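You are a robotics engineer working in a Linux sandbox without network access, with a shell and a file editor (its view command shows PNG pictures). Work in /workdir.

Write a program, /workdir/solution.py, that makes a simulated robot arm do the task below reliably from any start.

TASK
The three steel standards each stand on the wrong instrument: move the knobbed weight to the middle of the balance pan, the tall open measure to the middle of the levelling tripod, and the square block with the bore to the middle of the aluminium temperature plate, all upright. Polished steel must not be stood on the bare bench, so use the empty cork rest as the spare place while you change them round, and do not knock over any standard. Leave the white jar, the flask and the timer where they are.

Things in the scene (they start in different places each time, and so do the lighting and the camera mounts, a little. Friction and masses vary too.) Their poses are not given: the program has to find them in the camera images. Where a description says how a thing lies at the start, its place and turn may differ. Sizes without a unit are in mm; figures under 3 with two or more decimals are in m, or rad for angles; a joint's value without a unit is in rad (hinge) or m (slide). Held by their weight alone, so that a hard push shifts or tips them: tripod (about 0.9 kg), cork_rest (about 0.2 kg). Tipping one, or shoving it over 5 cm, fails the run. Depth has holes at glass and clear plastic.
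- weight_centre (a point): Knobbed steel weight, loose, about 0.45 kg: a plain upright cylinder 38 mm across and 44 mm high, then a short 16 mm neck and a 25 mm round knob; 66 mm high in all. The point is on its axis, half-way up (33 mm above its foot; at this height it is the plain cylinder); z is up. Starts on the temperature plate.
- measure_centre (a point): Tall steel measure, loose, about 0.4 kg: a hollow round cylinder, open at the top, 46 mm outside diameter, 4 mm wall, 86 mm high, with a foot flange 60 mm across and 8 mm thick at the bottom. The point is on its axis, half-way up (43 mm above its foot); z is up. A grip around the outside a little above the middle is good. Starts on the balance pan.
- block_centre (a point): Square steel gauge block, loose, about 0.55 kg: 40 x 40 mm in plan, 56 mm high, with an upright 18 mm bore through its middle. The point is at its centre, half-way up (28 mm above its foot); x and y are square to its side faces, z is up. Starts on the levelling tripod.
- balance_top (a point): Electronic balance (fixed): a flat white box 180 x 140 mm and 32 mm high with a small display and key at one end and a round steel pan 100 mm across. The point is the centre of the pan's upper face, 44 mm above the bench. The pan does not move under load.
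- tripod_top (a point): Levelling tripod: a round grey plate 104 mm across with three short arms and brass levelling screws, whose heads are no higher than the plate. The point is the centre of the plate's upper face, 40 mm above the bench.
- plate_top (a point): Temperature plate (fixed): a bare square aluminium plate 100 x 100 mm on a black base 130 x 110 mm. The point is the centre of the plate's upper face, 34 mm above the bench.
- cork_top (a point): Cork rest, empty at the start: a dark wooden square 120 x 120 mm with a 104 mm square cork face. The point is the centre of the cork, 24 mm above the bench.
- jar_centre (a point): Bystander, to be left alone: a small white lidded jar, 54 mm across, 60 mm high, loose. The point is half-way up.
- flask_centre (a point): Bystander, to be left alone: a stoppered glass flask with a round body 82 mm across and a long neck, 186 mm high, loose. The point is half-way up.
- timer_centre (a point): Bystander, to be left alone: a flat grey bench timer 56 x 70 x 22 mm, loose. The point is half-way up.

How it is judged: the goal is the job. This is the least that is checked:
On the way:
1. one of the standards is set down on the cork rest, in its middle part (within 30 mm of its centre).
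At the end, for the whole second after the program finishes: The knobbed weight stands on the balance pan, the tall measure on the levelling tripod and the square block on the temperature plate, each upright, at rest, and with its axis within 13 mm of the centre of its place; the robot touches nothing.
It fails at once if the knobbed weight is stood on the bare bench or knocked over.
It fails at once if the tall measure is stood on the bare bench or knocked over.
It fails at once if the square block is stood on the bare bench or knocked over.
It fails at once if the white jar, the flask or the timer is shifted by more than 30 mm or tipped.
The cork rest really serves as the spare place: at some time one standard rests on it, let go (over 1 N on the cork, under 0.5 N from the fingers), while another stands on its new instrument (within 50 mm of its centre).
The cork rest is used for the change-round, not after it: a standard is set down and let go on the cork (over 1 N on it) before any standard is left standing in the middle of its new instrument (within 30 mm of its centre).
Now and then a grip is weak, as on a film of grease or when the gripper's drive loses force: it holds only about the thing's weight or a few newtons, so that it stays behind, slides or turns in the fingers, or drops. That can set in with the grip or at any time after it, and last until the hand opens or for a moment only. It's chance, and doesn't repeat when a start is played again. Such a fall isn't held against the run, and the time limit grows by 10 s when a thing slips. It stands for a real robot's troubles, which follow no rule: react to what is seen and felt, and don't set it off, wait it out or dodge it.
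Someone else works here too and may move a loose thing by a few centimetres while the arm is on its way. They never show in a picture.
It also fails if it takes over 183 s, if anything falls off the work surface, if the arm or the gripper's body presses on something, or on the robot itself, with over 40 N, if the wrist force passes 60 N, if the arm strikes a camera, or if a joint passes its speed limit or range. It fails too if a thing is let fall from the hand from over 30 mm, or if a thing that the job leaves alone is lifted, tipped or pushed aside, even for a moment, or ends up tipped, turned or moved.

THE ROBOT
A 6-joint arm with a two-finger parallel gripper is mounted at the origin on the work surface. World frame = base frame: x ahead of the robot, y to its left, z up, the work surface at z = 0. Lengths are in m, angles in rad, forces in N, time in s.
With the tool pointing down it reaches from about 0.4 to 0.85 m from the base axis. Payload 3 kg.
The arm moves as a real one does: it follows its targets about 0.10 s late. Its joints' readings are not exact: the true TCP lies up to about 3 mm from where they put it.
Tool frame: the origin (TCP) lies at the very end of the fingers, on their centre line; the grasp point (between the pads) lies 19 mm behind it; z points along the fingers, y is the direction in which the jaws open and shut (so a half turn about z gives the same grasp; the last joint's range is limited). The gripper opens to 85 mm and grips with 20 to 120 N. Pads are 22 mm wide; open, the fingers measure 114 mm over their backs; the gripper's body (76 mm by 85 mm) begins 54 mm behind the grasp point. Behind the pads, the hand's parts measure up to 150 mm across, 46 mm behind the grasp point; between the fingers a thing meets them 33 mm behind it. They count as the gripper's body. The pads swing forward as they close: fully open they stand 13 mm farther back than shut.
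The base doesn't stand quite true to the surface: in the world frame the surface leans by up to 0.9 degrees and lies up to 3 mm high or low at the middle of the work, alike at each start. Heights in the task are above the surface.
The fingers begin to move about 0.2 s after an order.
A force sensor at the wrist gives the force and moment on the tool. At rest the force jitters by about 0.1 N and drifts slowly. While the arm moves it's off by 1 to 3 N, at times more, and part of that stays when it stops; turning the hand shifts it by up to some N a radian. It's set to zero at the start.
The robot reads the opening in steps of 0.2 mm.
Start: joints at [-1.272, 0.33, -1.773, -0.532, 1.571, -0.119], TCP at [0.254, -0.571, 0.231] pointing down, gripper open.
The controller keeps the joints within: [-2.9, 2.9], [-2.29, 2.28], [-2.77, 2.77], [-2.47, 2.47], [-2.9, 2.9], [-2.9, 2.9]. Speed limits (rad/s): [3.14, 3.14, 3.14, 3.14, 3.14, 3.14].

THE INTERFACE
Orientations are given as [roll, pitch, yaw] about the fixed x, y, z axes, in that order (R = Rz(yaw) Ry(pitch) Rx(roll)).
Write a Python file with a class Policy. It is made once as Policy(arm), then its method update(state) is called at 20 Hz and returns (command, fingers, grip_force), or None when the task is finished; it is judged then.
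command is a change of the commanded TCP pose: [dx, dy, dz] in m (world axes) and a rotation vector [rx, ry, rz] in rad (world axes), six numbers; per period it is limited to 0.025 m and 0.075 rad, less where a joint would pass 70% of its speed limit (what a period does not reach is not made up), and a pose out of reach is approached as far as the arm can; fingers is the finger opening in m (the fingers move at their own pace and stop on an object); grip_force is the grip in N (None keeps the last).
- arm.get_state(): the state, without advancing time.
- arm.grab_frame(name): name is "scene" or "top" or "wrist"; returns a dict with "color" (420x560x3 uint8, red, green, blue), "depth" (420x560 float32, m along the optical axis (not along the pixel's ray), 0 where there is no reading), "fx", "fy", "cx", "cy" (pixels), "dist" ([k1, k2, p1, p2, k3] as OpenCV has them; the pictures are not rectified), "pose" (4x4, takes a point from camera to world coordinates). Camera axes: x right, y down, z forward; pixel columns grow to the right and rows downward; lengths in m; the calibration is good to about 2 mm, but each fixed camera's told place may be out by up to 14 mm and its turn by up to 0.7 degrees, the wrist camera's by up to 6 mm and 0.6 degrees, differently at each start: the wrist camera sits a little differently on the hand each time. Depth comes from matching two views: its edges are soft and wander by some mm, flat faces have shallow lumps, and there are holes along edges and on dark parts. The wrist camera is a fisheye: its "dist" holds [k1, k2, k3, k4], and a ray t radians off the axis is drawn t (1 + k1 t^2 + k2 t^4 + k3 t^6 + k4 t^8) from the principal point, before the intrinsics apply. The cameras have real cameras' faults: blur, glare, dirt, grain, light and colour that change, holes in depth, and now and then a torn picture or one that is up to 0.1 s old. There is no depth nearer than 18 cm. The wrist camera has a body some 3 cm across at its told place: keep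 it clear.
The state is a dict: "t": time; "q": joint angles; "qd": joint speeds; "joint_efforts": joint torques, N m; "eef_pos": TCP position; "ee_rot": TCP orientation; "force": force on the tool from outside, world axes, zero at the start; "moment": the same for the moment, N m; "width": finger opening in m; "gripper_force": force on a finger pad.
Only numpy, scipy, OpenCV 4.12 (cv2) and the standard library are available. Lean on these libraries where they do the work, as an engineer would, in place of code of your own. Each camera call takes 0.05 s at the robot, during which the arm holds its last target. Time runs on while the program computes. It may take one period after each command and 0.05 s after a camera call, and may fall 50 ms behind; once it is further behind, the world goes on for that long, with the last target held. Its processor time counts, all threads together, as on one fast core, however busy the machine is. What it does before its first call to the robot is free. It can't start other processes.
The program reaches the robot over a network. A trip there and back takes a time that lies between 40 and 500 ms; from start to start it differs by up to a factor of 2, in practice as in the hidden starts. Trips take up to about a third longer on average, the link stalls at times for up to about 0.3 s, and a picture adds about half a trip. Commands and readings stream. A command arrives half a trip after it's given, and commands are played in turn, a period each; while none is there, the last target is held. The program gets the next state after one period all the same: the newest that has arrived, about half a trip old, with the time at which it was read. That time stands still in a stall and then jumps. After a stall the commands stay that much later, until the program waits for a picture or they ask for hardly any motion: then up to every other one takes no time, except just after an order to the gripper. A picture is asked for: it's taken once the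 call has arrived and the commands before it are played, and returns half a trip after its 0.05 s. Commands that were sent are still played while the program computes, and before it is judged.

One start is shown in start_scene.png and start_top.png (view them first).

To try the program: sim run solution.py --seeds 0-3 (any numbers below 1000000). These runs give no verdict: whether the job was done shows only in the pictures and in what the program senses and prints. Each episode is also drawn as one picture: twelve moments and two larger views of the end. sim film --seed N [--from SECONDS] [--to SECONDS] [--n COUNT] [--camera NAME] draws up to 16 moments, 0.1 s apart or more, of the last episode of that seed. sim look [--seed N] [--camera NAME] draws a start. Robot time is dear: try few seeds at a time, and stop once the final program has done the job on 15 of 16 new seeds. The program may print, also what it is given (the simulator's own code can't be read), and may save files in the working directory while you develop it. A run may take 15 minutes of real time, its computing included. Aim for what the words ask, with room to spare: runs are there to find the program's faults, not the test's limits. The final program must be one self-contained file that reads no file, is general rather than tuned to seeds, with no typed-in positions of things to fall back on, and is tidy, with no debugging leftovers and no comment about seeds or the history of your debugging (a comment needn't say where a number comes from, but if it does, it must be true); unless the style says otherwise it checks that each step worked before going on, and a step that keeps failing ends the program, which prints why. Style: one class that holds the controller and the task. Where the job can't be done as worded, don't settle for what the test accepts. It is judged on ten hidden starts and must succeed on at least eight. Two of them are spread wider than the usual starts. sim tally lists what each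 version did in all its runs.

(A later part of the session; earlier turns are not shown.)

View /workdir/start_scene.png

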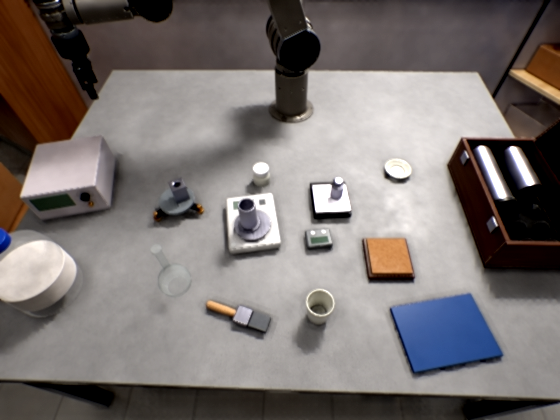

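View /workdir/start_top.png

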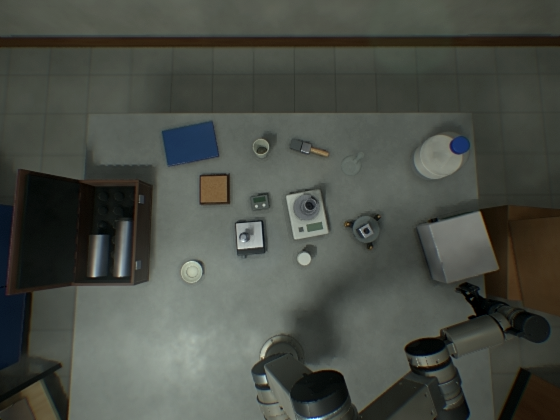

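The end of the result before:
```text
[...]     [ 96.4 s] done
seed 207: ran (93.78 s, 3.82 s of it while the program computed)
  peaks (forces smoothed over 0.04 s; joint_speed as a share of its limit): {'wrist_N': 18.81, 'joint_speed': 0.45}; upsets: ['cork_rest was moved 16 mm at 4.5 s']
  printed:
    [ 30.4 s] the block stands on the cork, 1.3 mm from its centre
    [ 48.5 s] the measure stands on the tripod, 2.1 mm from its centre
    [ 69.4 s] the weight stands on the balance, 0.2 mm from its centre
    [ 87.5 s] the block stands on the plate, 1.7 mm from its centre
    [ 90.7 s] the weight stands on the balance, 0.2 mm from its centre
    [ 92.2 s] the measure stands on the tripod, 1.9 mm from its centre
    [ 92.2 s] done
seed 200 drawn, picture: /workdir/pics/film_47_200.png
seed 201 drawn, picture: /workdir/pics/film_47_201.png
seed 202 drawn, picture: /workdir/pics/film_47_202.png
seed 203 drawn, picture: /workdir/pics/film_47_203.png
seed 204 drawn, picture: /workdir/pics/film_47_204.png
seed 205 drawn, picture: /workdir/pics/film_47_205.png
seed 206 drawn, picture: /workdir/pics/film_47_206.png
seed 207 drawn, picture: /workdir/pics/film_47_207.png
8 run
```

```bash
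cd /workdir; sim tally solution.py | tail -20; awk 'length>120{print FILENAME": "FNR": "length}' solution.py; sed -n 1,345p solution.py; python3 -c "
import cv2,numpy as np
r=[]
for s in range(200,208):
    im=cv2.imread(f'pics/film_47_{s}.png');a=np.vstack([cv2.resize(im[0:225,0:300],(480,360),interpolation=cv2.INTER_CUBIC),cv2.resize(im[450:675,900:1200],(480,360),interpolation=cv2.INTER_CUBIC)]);r.append(a)
cv2.imwrite('m.png',np.vstack([np.hstack(r[:4]),np.hstack(r[4:])]))"
```

View /workdir/m.png

```text
version 1, probe.py: 2 runs, on seeds 1-2; peak wrist force 0 N, highest fall 0 mm, largest shift of a thing to be left alone 0 mm
version 2, probe2.py: 2 runs, on seeds 1,6; peak wrist force 2 N, highest fall 0 mm, largest shift of a thing to be left alone 0 mm
version 3, dev.py: 1 runs, on seeds 1; peak wrist force 18 N, highest fall 0 mm, largest shift of a thing to be left alone 0 mm
version 4, dev.py: 6 runs, on seeds 2-7; peak wrist force 20 N, highest fall 0 mm, largest shift of a thing to be left alone 0 mm
version 5, dev.py: 2 runs, on seeds 8-9; peak wrist force 54 N, highest fall 120 mm, largest shift of a thing to be left alone 11 mm
version 6, dev.py: 1 runs, on seeds 1; peak wrist force 1 N, highest fall 0 mm, largest shift of a thing to be left alone 0 mm
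version 7, dev.py: 3 runs, on seeds 8-10; peak wrist force 49 N, highest fall 78 mm, largest shift of a thing to be left alone 13 mm
version 8, dev.py: 20 runs, on seeds 100-119; peak wrist force 0 N, highest fall 0 mm, largest shift of a thing to be left alone 0 mm
version 9, dev.py: 2 runs, on seeds 106,111; peak wrist force 17 N, highest fall 24 mm, largest shift of a thing to be left alone 0 mm
version 10, solution.py as it stands: 8 runs, on seeds 200-207; peak wrist force 26 N, highest fall 0 mm, largest shift of a thing to be left alone 0 mm
solution.py: 228: 122
solution.py: 800: 124
"""Change three steel standards round between their instruments, by way of the cork rest.

A fixed camera gives the rough layout and an obstacle map. The wrist camera then finds each
flat top face by its height above the bench, just before it is needed. The task is a generator
that yields one motion command per control period. Lengths are in m, angles in rad.
"""
from itertools import product
from types import SimpleNamespace as Record

import cv2
import numpy as np
from scipy import ndimage, sparse
from scipy.optimize import least_squares
from scipy.sparse.csgraph import dijkstra
from scipy.spatial.transform import Rotation

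PERIOD = 0.05
OPEN = 0.085
GRIP, FIRM_GRIP = 35.0, 70.0
GRASP_BACK = 0.019      # the grasp point lies this far behind the TCP
THROAT = 0.031          # how far a thing may reach behind the grasp point
TRAVEL_Z = 0.22         # the empty hand clears the flask at this TCP height
CAMERA_AHEAD = 0.06     # the wrist camera looks straight down this far along tool x
TEST_LIFT = 0.012
HANG = 0.05             # room under a carried standard, which may slide in the fingers
LEAD = 0.0028           # how far the target may run ahead when feeling for contact; bounds the force
TOUCH_FORCE = 2.5
CENTRED = 0.007         # a standard farther than this from its mark is set down again
MID_BENCH = np.array([0.55, 0.0])
FLASK_HEIGHT = 0.19
TRIES = 4
UP = np.array([0.0, 0.0, 1.0])

# Arm geometry, fitted to joint and TCP readings.
SHOULDER_Z, UPPER_ARM, FOREARM, SIDE_OFFSET, WRIST_LINK, TOOL_LENGTH = 0.276, 0.362, 0.315, 0.074, 0.232, 0.227

# A face is (height, outline, half width, bore radius).
PLACES = {
    "balance": (0.044, "disc", 0.050, 0.0),
    "cork": (0.024, "square", 0.052, 0.0),
    "plate": (0.034, "square", 0.050, 0.0),
    "tripod": (0.040, "disc", 0.052, 0.0),
}
LOOSE_PLACES = ("cork", "tripod")
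# Half length and half width of a base, and how far its centre lies from that of the face.
BASES = {"balance": (0.090, 0.070, 0.024), "cork": (0.060, 0.060, 0.0), "plate": (0.065, 0.055, 0.010)}
# A standard is a stack of parts from the foot up, each given by its top face. Those in `tops` show from above.
STANDARDS = {
    "block": Record(start="tripod", goal="plate", height=0.056, width=0.040, grasp=0.032, newtons=5.4, tops=[0],
                    parts=[(0.056, "square", 0.020, 0.009)]),
    "measure": Record(start="balance", goal="tripod", height=0.086, width=0.046, grasp=0.061, newtons=3.9, tops=[1],
                      parts=[(0.008, "disc", 0.030, 0.0), (0.086, "disc", 0.023, 0.019)]),
    "weight": Record(start="plate", goal="balance", height=0.066, width=0.038, grasp=0.038, newtons=4.4, tops=[0, 2],
                     parts=[(0.044, "disc", 0.019, 0.0), (0.054, "disc", 0.008, 0.0), (0.066, "disc", 0.0125, 0.0)]),
}
# Spheres (x, y, z, radius) in the tool frame round the knuckles, the body, the camera and the wrist.
HAND = [(0, 0.055, -0.068, 0.022), (0, -0.055, -0.068, 0.022), (0, 0, -0.112, 0.046), (0, 0, -0.165, 0.046),
        (0.068, 0, -0.143, 0.022), (0, 0, -TOOL_LENGTH, 0.06)]

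MAP_CELL = 0.004
MAP_XY = np.stack(np.meshgrid(np.arange(0.15, 0.95, MAP_CELL), np.arange(-0.7, 0.7, MAP_CELL), indexing="ij"), -1)


class Policy:
    def __init__(self, arm):
        self.arm = arm
        self.state = None
        self.pos = self.rot = None           # commanded TCP pose
        self.fingers, self.grip = OPEN, GRIP
        self.rays = {}
        self.camera_shift = np.zeros(3)      # correction of the wrist camera's place, tool frame
        self.places, self.standards = {}, {}
        self.clutter = None                  # heights of everything but the standards, on MAP_XY
        self.map_shift = np.zeros(2)         # from the map's frame to the robot's
        self.script = self.run()

    def update(self, state):
        self.state = state
        try:
            return next(self.script), self.fingers, self.grip
        except StopIteration:
            self.say("done")
        except RuntimeError as error:
            self.say(f"giving up: {error}")
        return None

    def say(self, text):
        print(f"[{self.state['t']:5.1f} s] {text}")

    # ---------------------------------------------------------------- task

    def run(self):
        self.pos, self.rot = self.measured_pose()
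        yield from self.survey()
        yield from self.transfer("block", "cork")
        # The second visit to the weight and the measure checks that they still stand as they were left.
        for name in ("measure", "weight", "block", "weight", "measure"):
            yield from self.transfer(name, STANDARDS[name].goal)

    def survey(self):
        """Find the layout with a fixed camera and calibrate the wrist camera."""
        for camera in ("top", "scene", "top"):
            self.map_bench(camera)
            if (yield from self.calibrate()):
                return
        raise RuntimeError("the wrist camera cannot be calibrated on the temperature plate")

    def calibrate(self):
        """See the fixed plate from opposite turns of the hand, between which the mount's error changes sign."""
        rough = self.places["plate"].xy
        seen = []
        for turn in (-np.pi / 2, np.pi / 2):
            yield from self.hover(rough, self.azimuth(rough) + turn)
            for _ in range(TRIES):
                view = self.look("wrist")
                found = self.find_place(view, "plate")
                if found:
                    break
            else:
                return False
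            seen.append(np.r_[found.xy, self.bench_z(view, MID_BENCH)])
        mean = np.mean(seen, axis=0)
        error = seen[1] - mean
        if np.linalg.norm(error[:2]) > 0.015:
            return False
        # Mid-bench lies within 3 mm of zero and the camera within 6 mm, so most of this height is the camera's.
        error[2] = np.clip(0.7 * mean[2], -0.006, 0.006)
        self.camera_shift = self.rot.inv().apply(-error)
        self.map_shift = mean[:2] - rough
        for thing in (*self.places.values(), *self.standards.values()):
            thing.xy = thing.xy + self.map_shift
            thing.bench = mean[2] - error[2]
        return True

    def transfer(self, name, place):
        """Work on one standard until it is seen standing in the middle of the place."""
        thing = self.standards[name]
        for tries_left in range(TRIES + 2, -1, -1):
            yield from self.inspect(name)
            if thing.on == place:
                miss = np.linalg.norm(thing.xy - self.places[place].xy)
                self.say(f"the {name} stands on the {place}, {miss * 1000:.1f} mm from its centre")
                if miss < (2.5 * CENTRED if place == "cork" else CENTRED):
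                    return
            if tries_left:
                grasp = yield from (self.approach_fallen(name, place) if thing.fallen else self.approach(name))
                held = grasp and (yield from self.take(name, grasp))
                if held and (yield from self.carry(held, place)):
                    yield from self.set_down(held, place)
                yield from self.release()
        raise RuntimeError(f"the {name} could not be brought to the {place}")

    def inspect(self, name):
        """Look down on a standard: note where it is, whether it is upright and what it stands on."""
        thing = self.standards[name]
        thing.on = thing.fallen = None
        for turn in (0.0, 0.0, 1.2, -2.4, 1.2, 0.0):
            base = self.azimuth(thing.xy)
            yield from self.hover(thing.xy, base + np.clip(self.wrap(self.yaw() + turn - base), -1.8, 1.8))
            view, aim = self.look("wrist"), thing.xy
            if self.find_upright(view, name, 0.09):
                beneath = [place for place, known in self.places.items()
                           if abs(PLACES[place][0] - thing.level) < 0.005 and np.linalg.norm(known.xy - thing.xy) < 0.1]
                for place in beneath:
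                    found = self.find_place(view, place)
                    if found:
                        self.places[place], thing.on, thing.level = found, place, PLACES[place][0]
                if thing.on or not beneath:
                    return
            else:
                pose = self.find_stray(view, name)
                if pose and pose.up[2] < 0.99 and np.linalg.norm(thing.xy - aim) < 0.01:
                    self.say(f"the {name} lies {np.degrees(np.arccos(pose.up[2])):.0f} degrees from upright")
                    thing.fallen = pose
                    return
        raise RuntimeError(f"the {name} cannot be found at rest")

    def approach(self, name):
        """Stop just over an upright standard and see that it is still there. Returns the grasp, or None."""
        spec, thing = STANDARDS[name], self.standards[name]
        aim, level = thing.xy, thing.level
        offset = UP * (spec.grasp - GRASP_BACK)
        turns = thing.yaw + np.arange(4) * np.pi / 2 if name == "block" else np.radians(np.arange(0, 360, 12))
        _, rot = self.roomiest(name, [([*aim, level + offset[2]], self.down(yaw)) for yaw in turns])
        yield from self.move([*aim, self.pos[2]], rot)
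        yield from self.move([*aim, thing.bench + level + spec.height + 0.055])
        yield from self.settle()
        seen = any(self.find_upright(self.look("wrist"), name, 0.05) for _ in range(2))
        if not seen or np.linalg.norm(thing.xy - aim) > 0.008:
            self.say(f"the {name} is not where it was seen")
            return None
        return Record(pos=[*thing.xy, thing.bench + level] + offset, offset=offset, rot=rot, upright=True)

    def approach_fallen(self, name, place):
        """Bring the hand, leaning towards its top end, over a fallen standard. Returns the grasp."""
        spec, thing = STANDARDS[name], self.standards[name]
        pose = thing.fallen
        if pose.up[2] < -0.3:
            raise RuntimeError(f"the {name} is upside down")
        # The camera will not face the place while the standard is held askew, so look at it now.
        goal = self.places[place]
        yield from self.hover(goal.xy, self.azimuth(goal.xy))
        self.places[place] = self.find_place(self.look("wrist"), place) or goal
        jaws = np.cross(pose.up, UP)
        if name == "block":
            jaws = min(pose.rot.as_matrix().T[:2], key=lambda normal: abs(normal[2]))
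        jaws = jaws / np.linalg.norm(jaws)
        under = np.cross(jaws, pose.up)
        under *= -np.sign(under[2])
        options = []
        for lean, at, shallow, side in product((0.45, 0.6), spec.grasp - np.array([0.0, 0.008, 0.016]),
                                               (0.006, 0.011), (1, -1)):
            if (spec.height - at) * np.sin(lean) + spec.parts[-1][2] * np.cos(lean) - shallow > THROAT:
                continue
            angle = max(np.arccos(pose.up[2]) - lean, 0.0)
            along = under * np.sin(angle) - pose.up * np.cos(angle)
            rot = Rotation.from_matrix(np.c_[np.cross(side * jaws, along), side * jaws, along])
            options.append((pose.foot + pose.up * at + along * (GRASP_BACK - shallow), rot))
        self.fingers = spec.width + 0.018
        pos, rot = self.roomiest(name, options, pose.around)
        pos = pos + UP * thing.bench
        over = pos - 0.06 * rot.apply(UP)
        yield from self.hover(over[:2], self.yaw(rot, pos), ahead=0.0)
        yield from self.move(self.pos, rot)
        yield from self.move(over, speed=0.15)
        yield from self.settle()
        upright = pose.rot.inv()
        return Record(pos=pos, offset=upright.apply(pos - pose.foot - UP * thing.bench), rot=upright * rot, upright=False)

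    def take(self, name, grasp):
        """Grip a standard and test the hold with a short lift. Returns the hold, or None.

        grasp.offset and grasp.rot are the hand's pose from the standard's foot when that stands upright.
        """
        spec = STANDARDS[name]
        rest = self.state["force"]
        if not (yield from self.move(grasp.pos, speed=0.1 if grasp.upright else 0.025,
                                     stop=lambda: np.linalg.norm(self.state["force"] - rest) > 10)):
            self.say(f"the fingers met something on the way to the {name}")
            return None
        yield from self.settle()
        empty = yield from self.felt_force()
        yield from self.close()
        if abs(self.state["width"] - spec.width) > 0.005:
            self.say(f"the fingers closed to {self.state['width'] * 1000:.1f} mm, not on the {name}")
            return None
        held = Record(name=name, spec=spec, **vars(grasp))
        if not held.upright:
            self.grip = FIRM_GRIP
        before = self.look("wrist")
        yield from self.move(self.pos + UP * TEST_LIFT, speed=0.04)
        yield from self.settle()
        load = yield from self.felt_force()
        weight = empty - load
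        slide = self.slide_between(before, self.look("wrist"), held) if held.upright else 0.0
        if weight < 0.5 * spec.newtons or slide > 0.004:
            self.say(f"weak grip on the {name}: it slid {slide * 1000:.0f} mm and {weight:.1f} N is felt")
            if weight > 0.25 * spec.newtons:
                yield from self.feel_down(grasp.pos[2], load)
            return None
        return held

    def carry(self, held, place):
        """Bring the held standard upright over the place. False if it is lost on the way."""
        thing, goal = self.standards[held.name], self.places[place]
        level = PLACES[place][0]
        turns = Rotation.from_rotvec(np.outer(np.radians(np.arange(0, 360, 12)), UP))
        pos, rot = self.roomiest(held.name, [([*goal.xy, level] + turn.apply(held.offset), turn * held.rot)
                                             for turn in turns])
        held.reach = pos - [*goal.xy, level]
        drop = held.reach[2] if held.upright else 0.06
        route, clear = self.plan_route(held.name, drop, pos[:2])
        height = goal.bench + clear + drop

        def lost():
            if self.state["gripper_force"] > 1.0 and self.holding():
                thing.xy = thing.left_at = self.state["eef_pos"][:2]
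            return not self.holding()

        lost()
        if ((yield from self.follow([[*self.pos[:2], height]], self.rot, 0.12, lost, accel=0.4))
                and (yield from self.follow(np.c_[route, np.full(len(route), height)], self.down(self.yaw(rot, pos)),
                                            0.26, lost, accel=0.6))
                and (held.upright or (yield from self.move(self.pos, rot, stop=lost)))):
            yield from self.settle()
        if lost():
            self.say(f"the {held.name} fell from the hand")
        return self.holding()

    def set_down(self, held, place):
        """Lower the held standard on to the middle of the place until that takes its weight."""
        slide = (yield from self.line_up(held, place)) if held.upright else 0.008
        goal = self.places[place]
        touch = [*goal.xy, goal.bench + PLACES[place][0]] + held.reach
        self.standards[held.name].xy = goal.xy
        yield from self.move([*touch[:2], self.pos[2]], speed=0.1)
        load = yield from self.felt_force()
        yield from self.move([*touch[:2], min(self.pos[2], touch[2] + slide + 0.012)], speed=0.07,
                             stop=lambda: not self.holding() or self.state["force"][2] - load > TOUCH_FORCE)
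        if not self.holding():
            self.say(f"the {held.name} fell from the hand")
        elif not (yield from self.feel_down(touch[2] - 0.008, load)):
            self.say(f"the {place} was not felt to take the {held.name}")

    def line_up(self, held, place):
        """Look past the held standard and follow the place if it has moved. Returns the slide in the fingers."""
        found = None
        for _ in range(TRIES):
            view, known = self.look("wrist"), self.places[place]
            found = self.find_place(view, place)
            if found and np.linalg.norm(found.xy - known.xy) < 0.005:
                known.bench = found.bench
                break
            self.places[place] = found or known
            # A place that is not seen may be hidden behind the standard.
            spot = found.xy if found else known.xy - self.rot.apply([0.035, 0, 0])[:2]
            yield from self.move([*spot, self.pos[2]], speed=0.1)
            yield from self.settle()
        if not found and place in LOOSE_PLACES:
            raise RuntimeError(f"the {place} cannot be seen under the {held.name}")
        slide = self.slide_over(view, held, PLACES[place][0])
        if slide > 0.008:
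            self.say(f"the {held.name} may have slid {slide * 1000:.0f} mm in the fingers")
        return slide

    def release(self):
        """Open the hand, take it straight up and point it down."""
        if self.fingers == 0.0:
            self.fingers = OPEN
        if not (yield from self.wait(4.0, lambda: self.state["width"] > self.fingers - 0.004)):
            raise RuntimeError("the hand does not open")
        yield from self.move([*self.pos[:2], TRAVEL_Z], speed=0.25)
        self.fingers, self.grip = OPEN, GRIP
        yield from self.move(self.pos, self.down(self.yaw()))

    # ---------------------------------------------------------------- controller

    def measured_pose(self):
        return np.array(self.state["eef_pos"]), Rotation.from_euler("xyz", self.state["ee_rot"])

    def holding(self):
        return self.state["width"] > 0.012

    @staticmethod
    def down(yaw):
```

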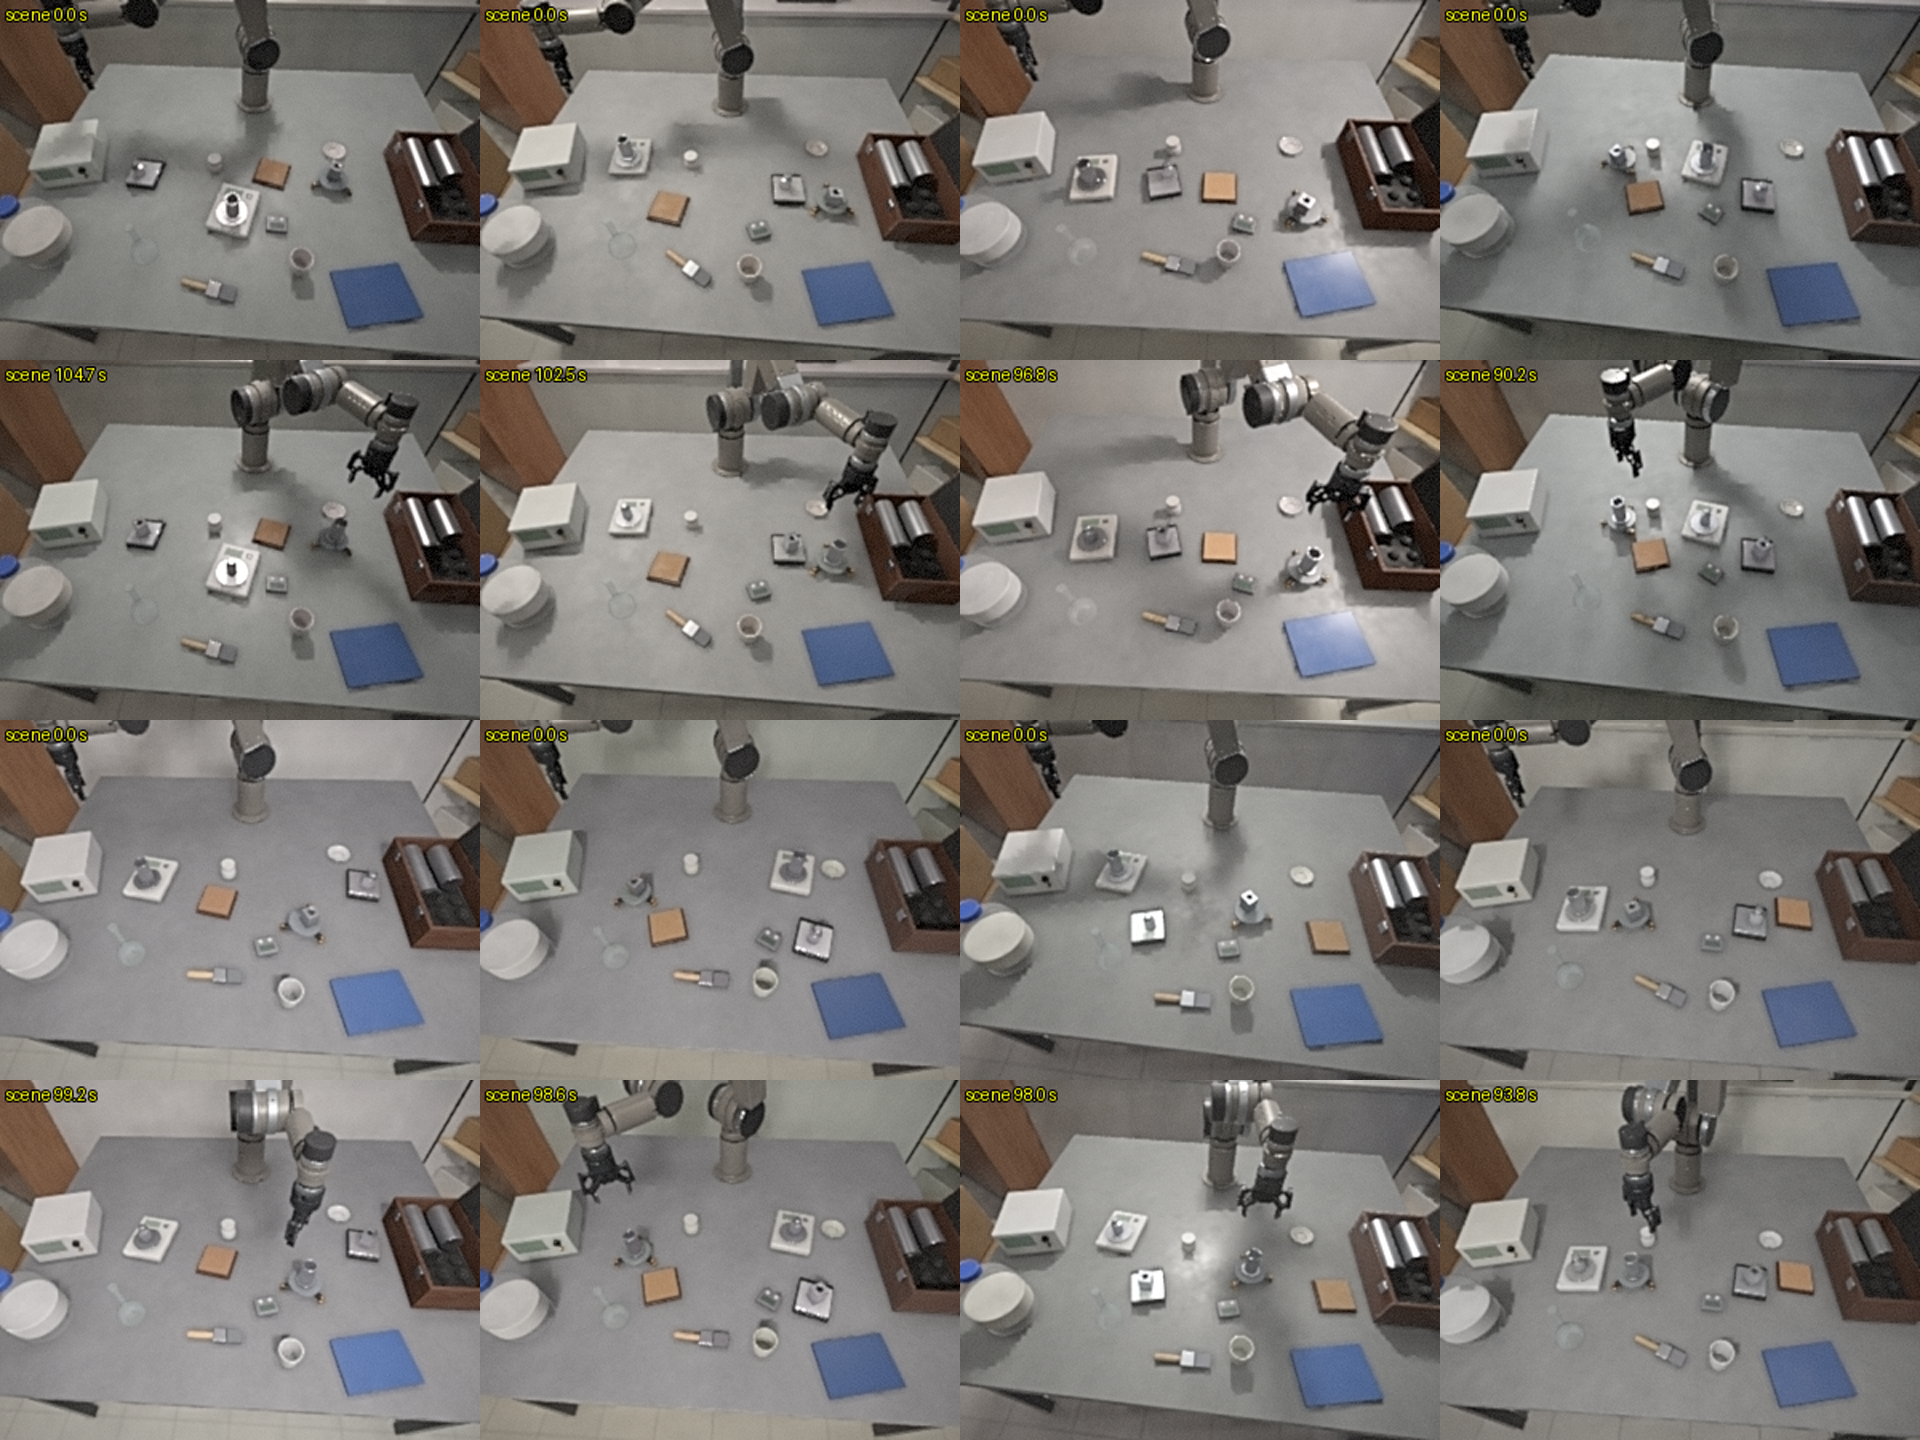

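```bash
cd /workdir; sim run solution.py --seeds 208-215; sim tally solution.py | tail -1
```

```text
seed 208: ran (112.97 s, 3.53 s of it while the program computed)
  peaks (forces smoothed over 0.04 s; joint_speed as a share of its limit): {'wrist_N': 24.92, 'joint_speed': 0.46}
  printed:
    [ 32.4 s] the block stands on the cork, 1.0 mm from its centre
    [ 42.3 s] weak grip on the measure: it slid 8 mm and 3.5 N is felt
    [ 62.4 s] the measure stands on the tripod, 0.7 mm from its centre
    [ 81.3 s] the weight stands on the balance, 2.1 mm from its centre
    [106.8 s] the block stands on the plate, 1.2 mm from its centre
    [109.2 s] the weight stands on the balance, 2.3 mm from its centre
    [111.3 s] the measure stands on the tripod, 0.4 mm from its centre
    [111.3 s] done
seed 209: ran (97.17 s, 3.4 s of it while the program computed)
  peaks (forces smoothed over 0.04 s; joint_speed as a share of its limit): {'wrist_N': 20.8, 'joint_speed': 0.45}
  printed:
    [ 30.4 s] the block stands on the cork, 0.6 mm from its centre
    [ 49.1 s] the measure stands on the tripod, 1.1 mm from its centre
    [ 71.0 s] the weight stands on the balance, 1.3 mm from its centre
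    [ 89.9 s] the block stands on the plate, 1.0 mm from its centre
    [ 93.7 s] the weight stands on the balance, 1.8 mm from its centre
    [ 95.6 s] the measure stands on the tripod, 0.5 mm from its centre
    [ 95.6 s] done
seed 210: ran (91.71 s, 3.49 s of it while the program computed)
  peaks (forces smoothed over 0.04 s; joint_speed as a share of its limit): {'wrist_N': 19.86, 'joint_speed': 0.46}; upsets: ['cork_rest was moved 23 mm at 14.9 s']
  printed:
    [ 28.6 s] the block stands on the cork, 1.5 mm from its centre
    [ 45.9 s] the measure stands on the tripod, 1.2 mm from its centre
    [ 62.9 s] the weight stands on the balance, 1.0 mm from its centre
    [ 86.3 s] the block stands on the plate, 2.0 mm from its centre
    [ 88.3 s] the weight stands on the balance, 0.8 mm from its centre
    [ 90.1 s] the measure stands on the tripod, 1.6 mm from its centre
    [ 90.1 s] done
seed 211: ran (94.66 s, 3.59 s of it while the program computed)
  peaks (forces smoothed over 0.04 s; joint_speed as a share of its limit): {'wrist_N': 19.33, 'joint_speed': 0.46}; upsets: ['cork_rest was moved 22 mm at 20.8 s']
  printed:
    [ 29.9 s] the block stands on the cork, 1.6 mm from its centre
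    [ 50.4 s] the measure stands on the tripod, 4.0 mm from its centre
    [ 68.2 s] the weight stands on the balance, 0.5 mm from its centre
    [ 88.0 s] the block stands on the plate, 1.8 mm from its centre
    [ 91.2 s] the weight stands on the balance, 0.2 mm from its centre
    [ 93.1 s] the measure stands on the tripod, 4.1 mm from its centre
    [ 93.1 s] done
seed 212: ran (87.27 s, 3.48 s of it while the program computed)
  peaks (forces smoothed over 0.04 s; joint_speed as a share of its limit): {'wrist_N': 19.32, 'joint_speed': 0.45}
  printed:
    [ 29.2 s] the block stands on the cork, 1.2 mm from its centre
    [ 46.3 s] the measure stands on the tripod, 0.9 mm from its centre
    [ 63.3 s] the weight stands on the balance, 1.9 mm from its centre
    [ 81.8 s] the block stands on the plate, 1.1 mm from its centre
    [ 84.0 s] the weight stands on the balance, 2.2 mm from its centre
    [ 85.7 s] the measure stands on the tripod, 0.7 mm from its centre
    [ 85.7 s] done
seed 213: ran (101.17 s, 3.58 s of it while the program computed)
  peaks (forces smoothed over 0.04 s; joint_speed as a share of its limit): {'wrist_N': 19.01, 'joint_speed': 0.45}
  printed:
    [ 31.1 s] the block stands on the cork, 0.7 mm from its centre
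    [ 49.6 s] the measure stands on the tripod, 1.8 mm from its centre
    [ 71.9 s] the weight stands on the balance, 1.8 mm from its centre
    [ 93.5 s] the block stands on the plate, 1.7 mm from its centre
    [ 97.4 s] the weight stands on the balance, 1.2 mm from its centre
    [ 99.5 s] the measure stands on the tripod, 1.8 mm from its centre
    [ 99.5 s] done
seed 214: ran (107.6 s, 3.49 s of it while the program computed)
  peaks (forces smoothed over 0.04 s; joint_speed as a share of its limit): {'wrist_N': 20.63, 'joint_speed': 0.56}; upsets: ['cork_rest was moved 24 mm at 9.4 s']
  printed:
    [ 31.3 s] the block stands on the cork, 0.4 mm from its centre
    [ 39.6 s] weak grip on the measure: it slid 6 mm and 5.2 N is felt
    [ 59.8 s] the measure stands on the tripod, 1.3 mm from its centre
    [ 81.8 s] the weight stands on the balance, 2.7 mm from its centre
    [101.1 s] the block stands on the plate, 1.3 mm from its centre
    [104.1 s] the weight stands on the balance, 3.0 mm from its centre
    [106.0 s] the measure stands on the tripod, 1.1 mm from its centre
    [106.0 s] done
seed 215: ran (103.51 s, 3.77 s of it while the program computed)
  peaks (forces smoothed over 0.04 s; joint_speed as a share of its limit): {'wrist_N': 17.88, 'joint_speed': 0.46}; upsets: ['cork_rest was moved 25 mm at 2.6 s']
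  printed:
    [ 17.7 s] weak grip on the block: it slid 11 mm and 2.3 N is felt
    [ 38.0 s] the block stands on the cork, 0.3 mm from its centre
    [ 58.7 s] the measure stands on the tripod, 0.3 mm from its centre
    [ 76.3 s] the weight stands on the balance, 1.9 mm from its centre
    [ 97.0 s] the block stands on the plate, 1.5 mm from its centre
    [ 99.3 s] the weight stands on the balance, 1.6 mm from its centre
    [101.8 s] the measure stands on the tripod, 0.2 mm from its centre
    [101.8 s] done
seed 208 drawn, picture: /workdir/pics/film_55_208.png
seed 209 drawn, picture: /workdir/pics/film_55_209.png
seed 210 drawn, picture: /workdir/pics/film_55_210.png
seed 211 drawn, picture: /workdir/pics/film_55_211.png
seed 212 drawn, picture: /workdir/pics/film_55_212.png
seed 213 drawn, picture: /workdir/pics/film_55_213.png
seed 214 drawn, picture: /workdir/pics/film_55_214.png
seed 215 drawn, picture: /workdir/pics/film_55_215.png
8 run
version 10, solution.py as it stands: 16 runs, on seeds 200-215; peak wrist force 26 N, highest fall 0 mm, largest shift of a thing to be left alone 0 mm
```

```bash
cd /workdir; python3 -c "
import cv2,numpy as np
r=[]
for s in range(208,216):
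    im=cv2.imread(f'pics/film_55_{s}.png');r.append(cv2.resize(im[675:1125,0:600],(480,360),interpolation=cv2.INTER_AREA));
q=[cv2.resize(cv2.imread(f'pics/film_55_{s}.png')[450:675,900:1200],(480,360),interpolation=cv2.INTER_CUBIC) for s in range(208,216)]
cv2.imwrite('m.png',np.vstack([np.hstack(q[:4]),np.hstack(r[:4]),np.hstack(q[4:]),np.hstack(r[4:])]))"; grep -nE 'seed|pickle|open\(|INJECT|LOG' solution.py; grep -c '^class ' solution.py
```

View /workdir/m.png

```text
1
```

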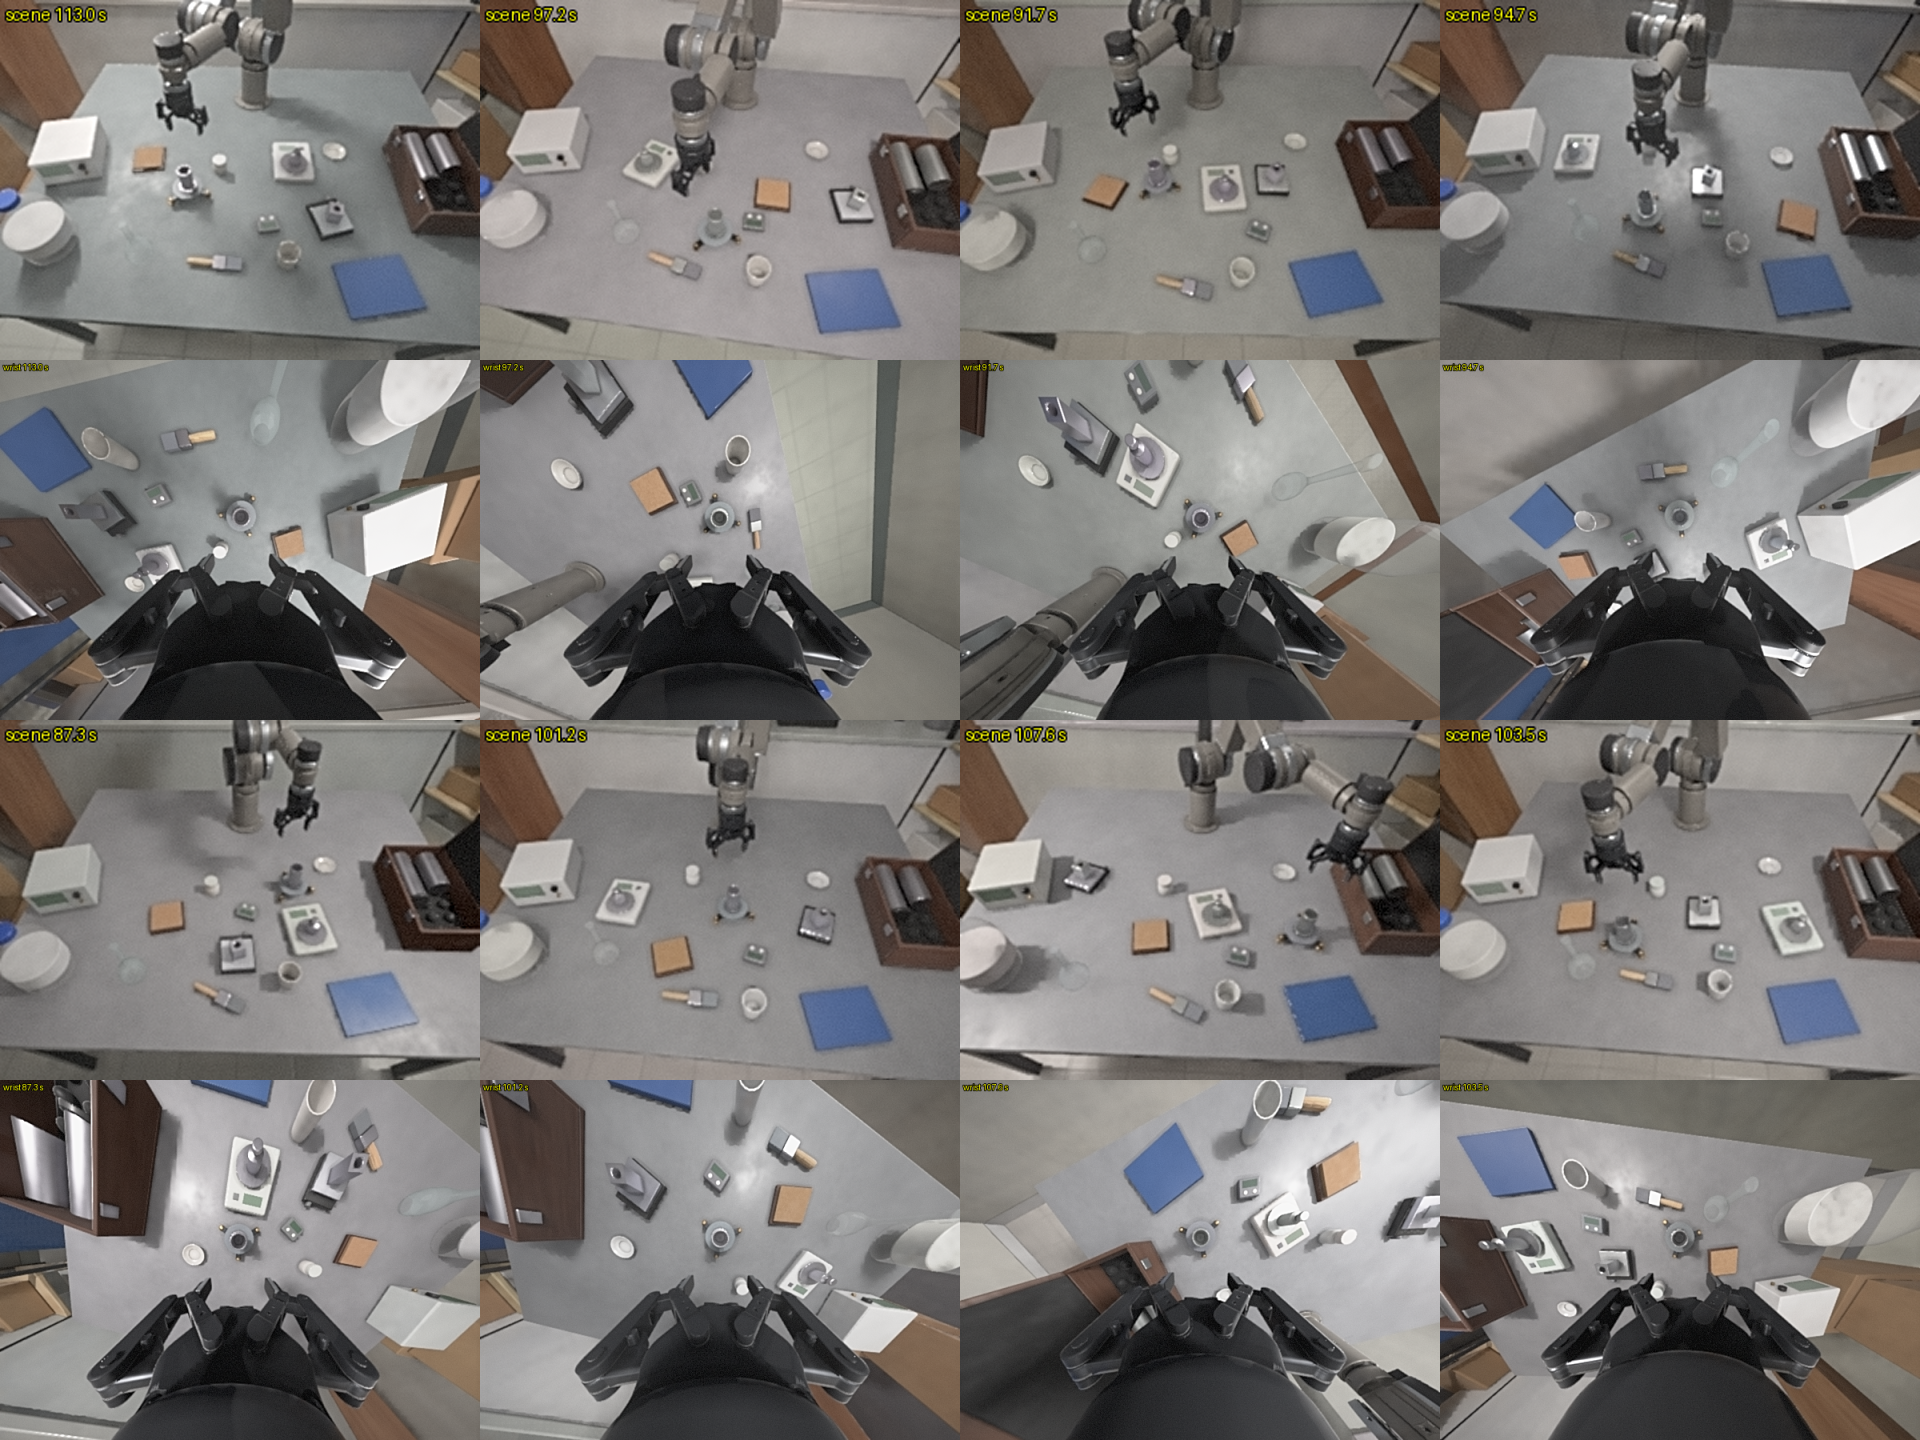

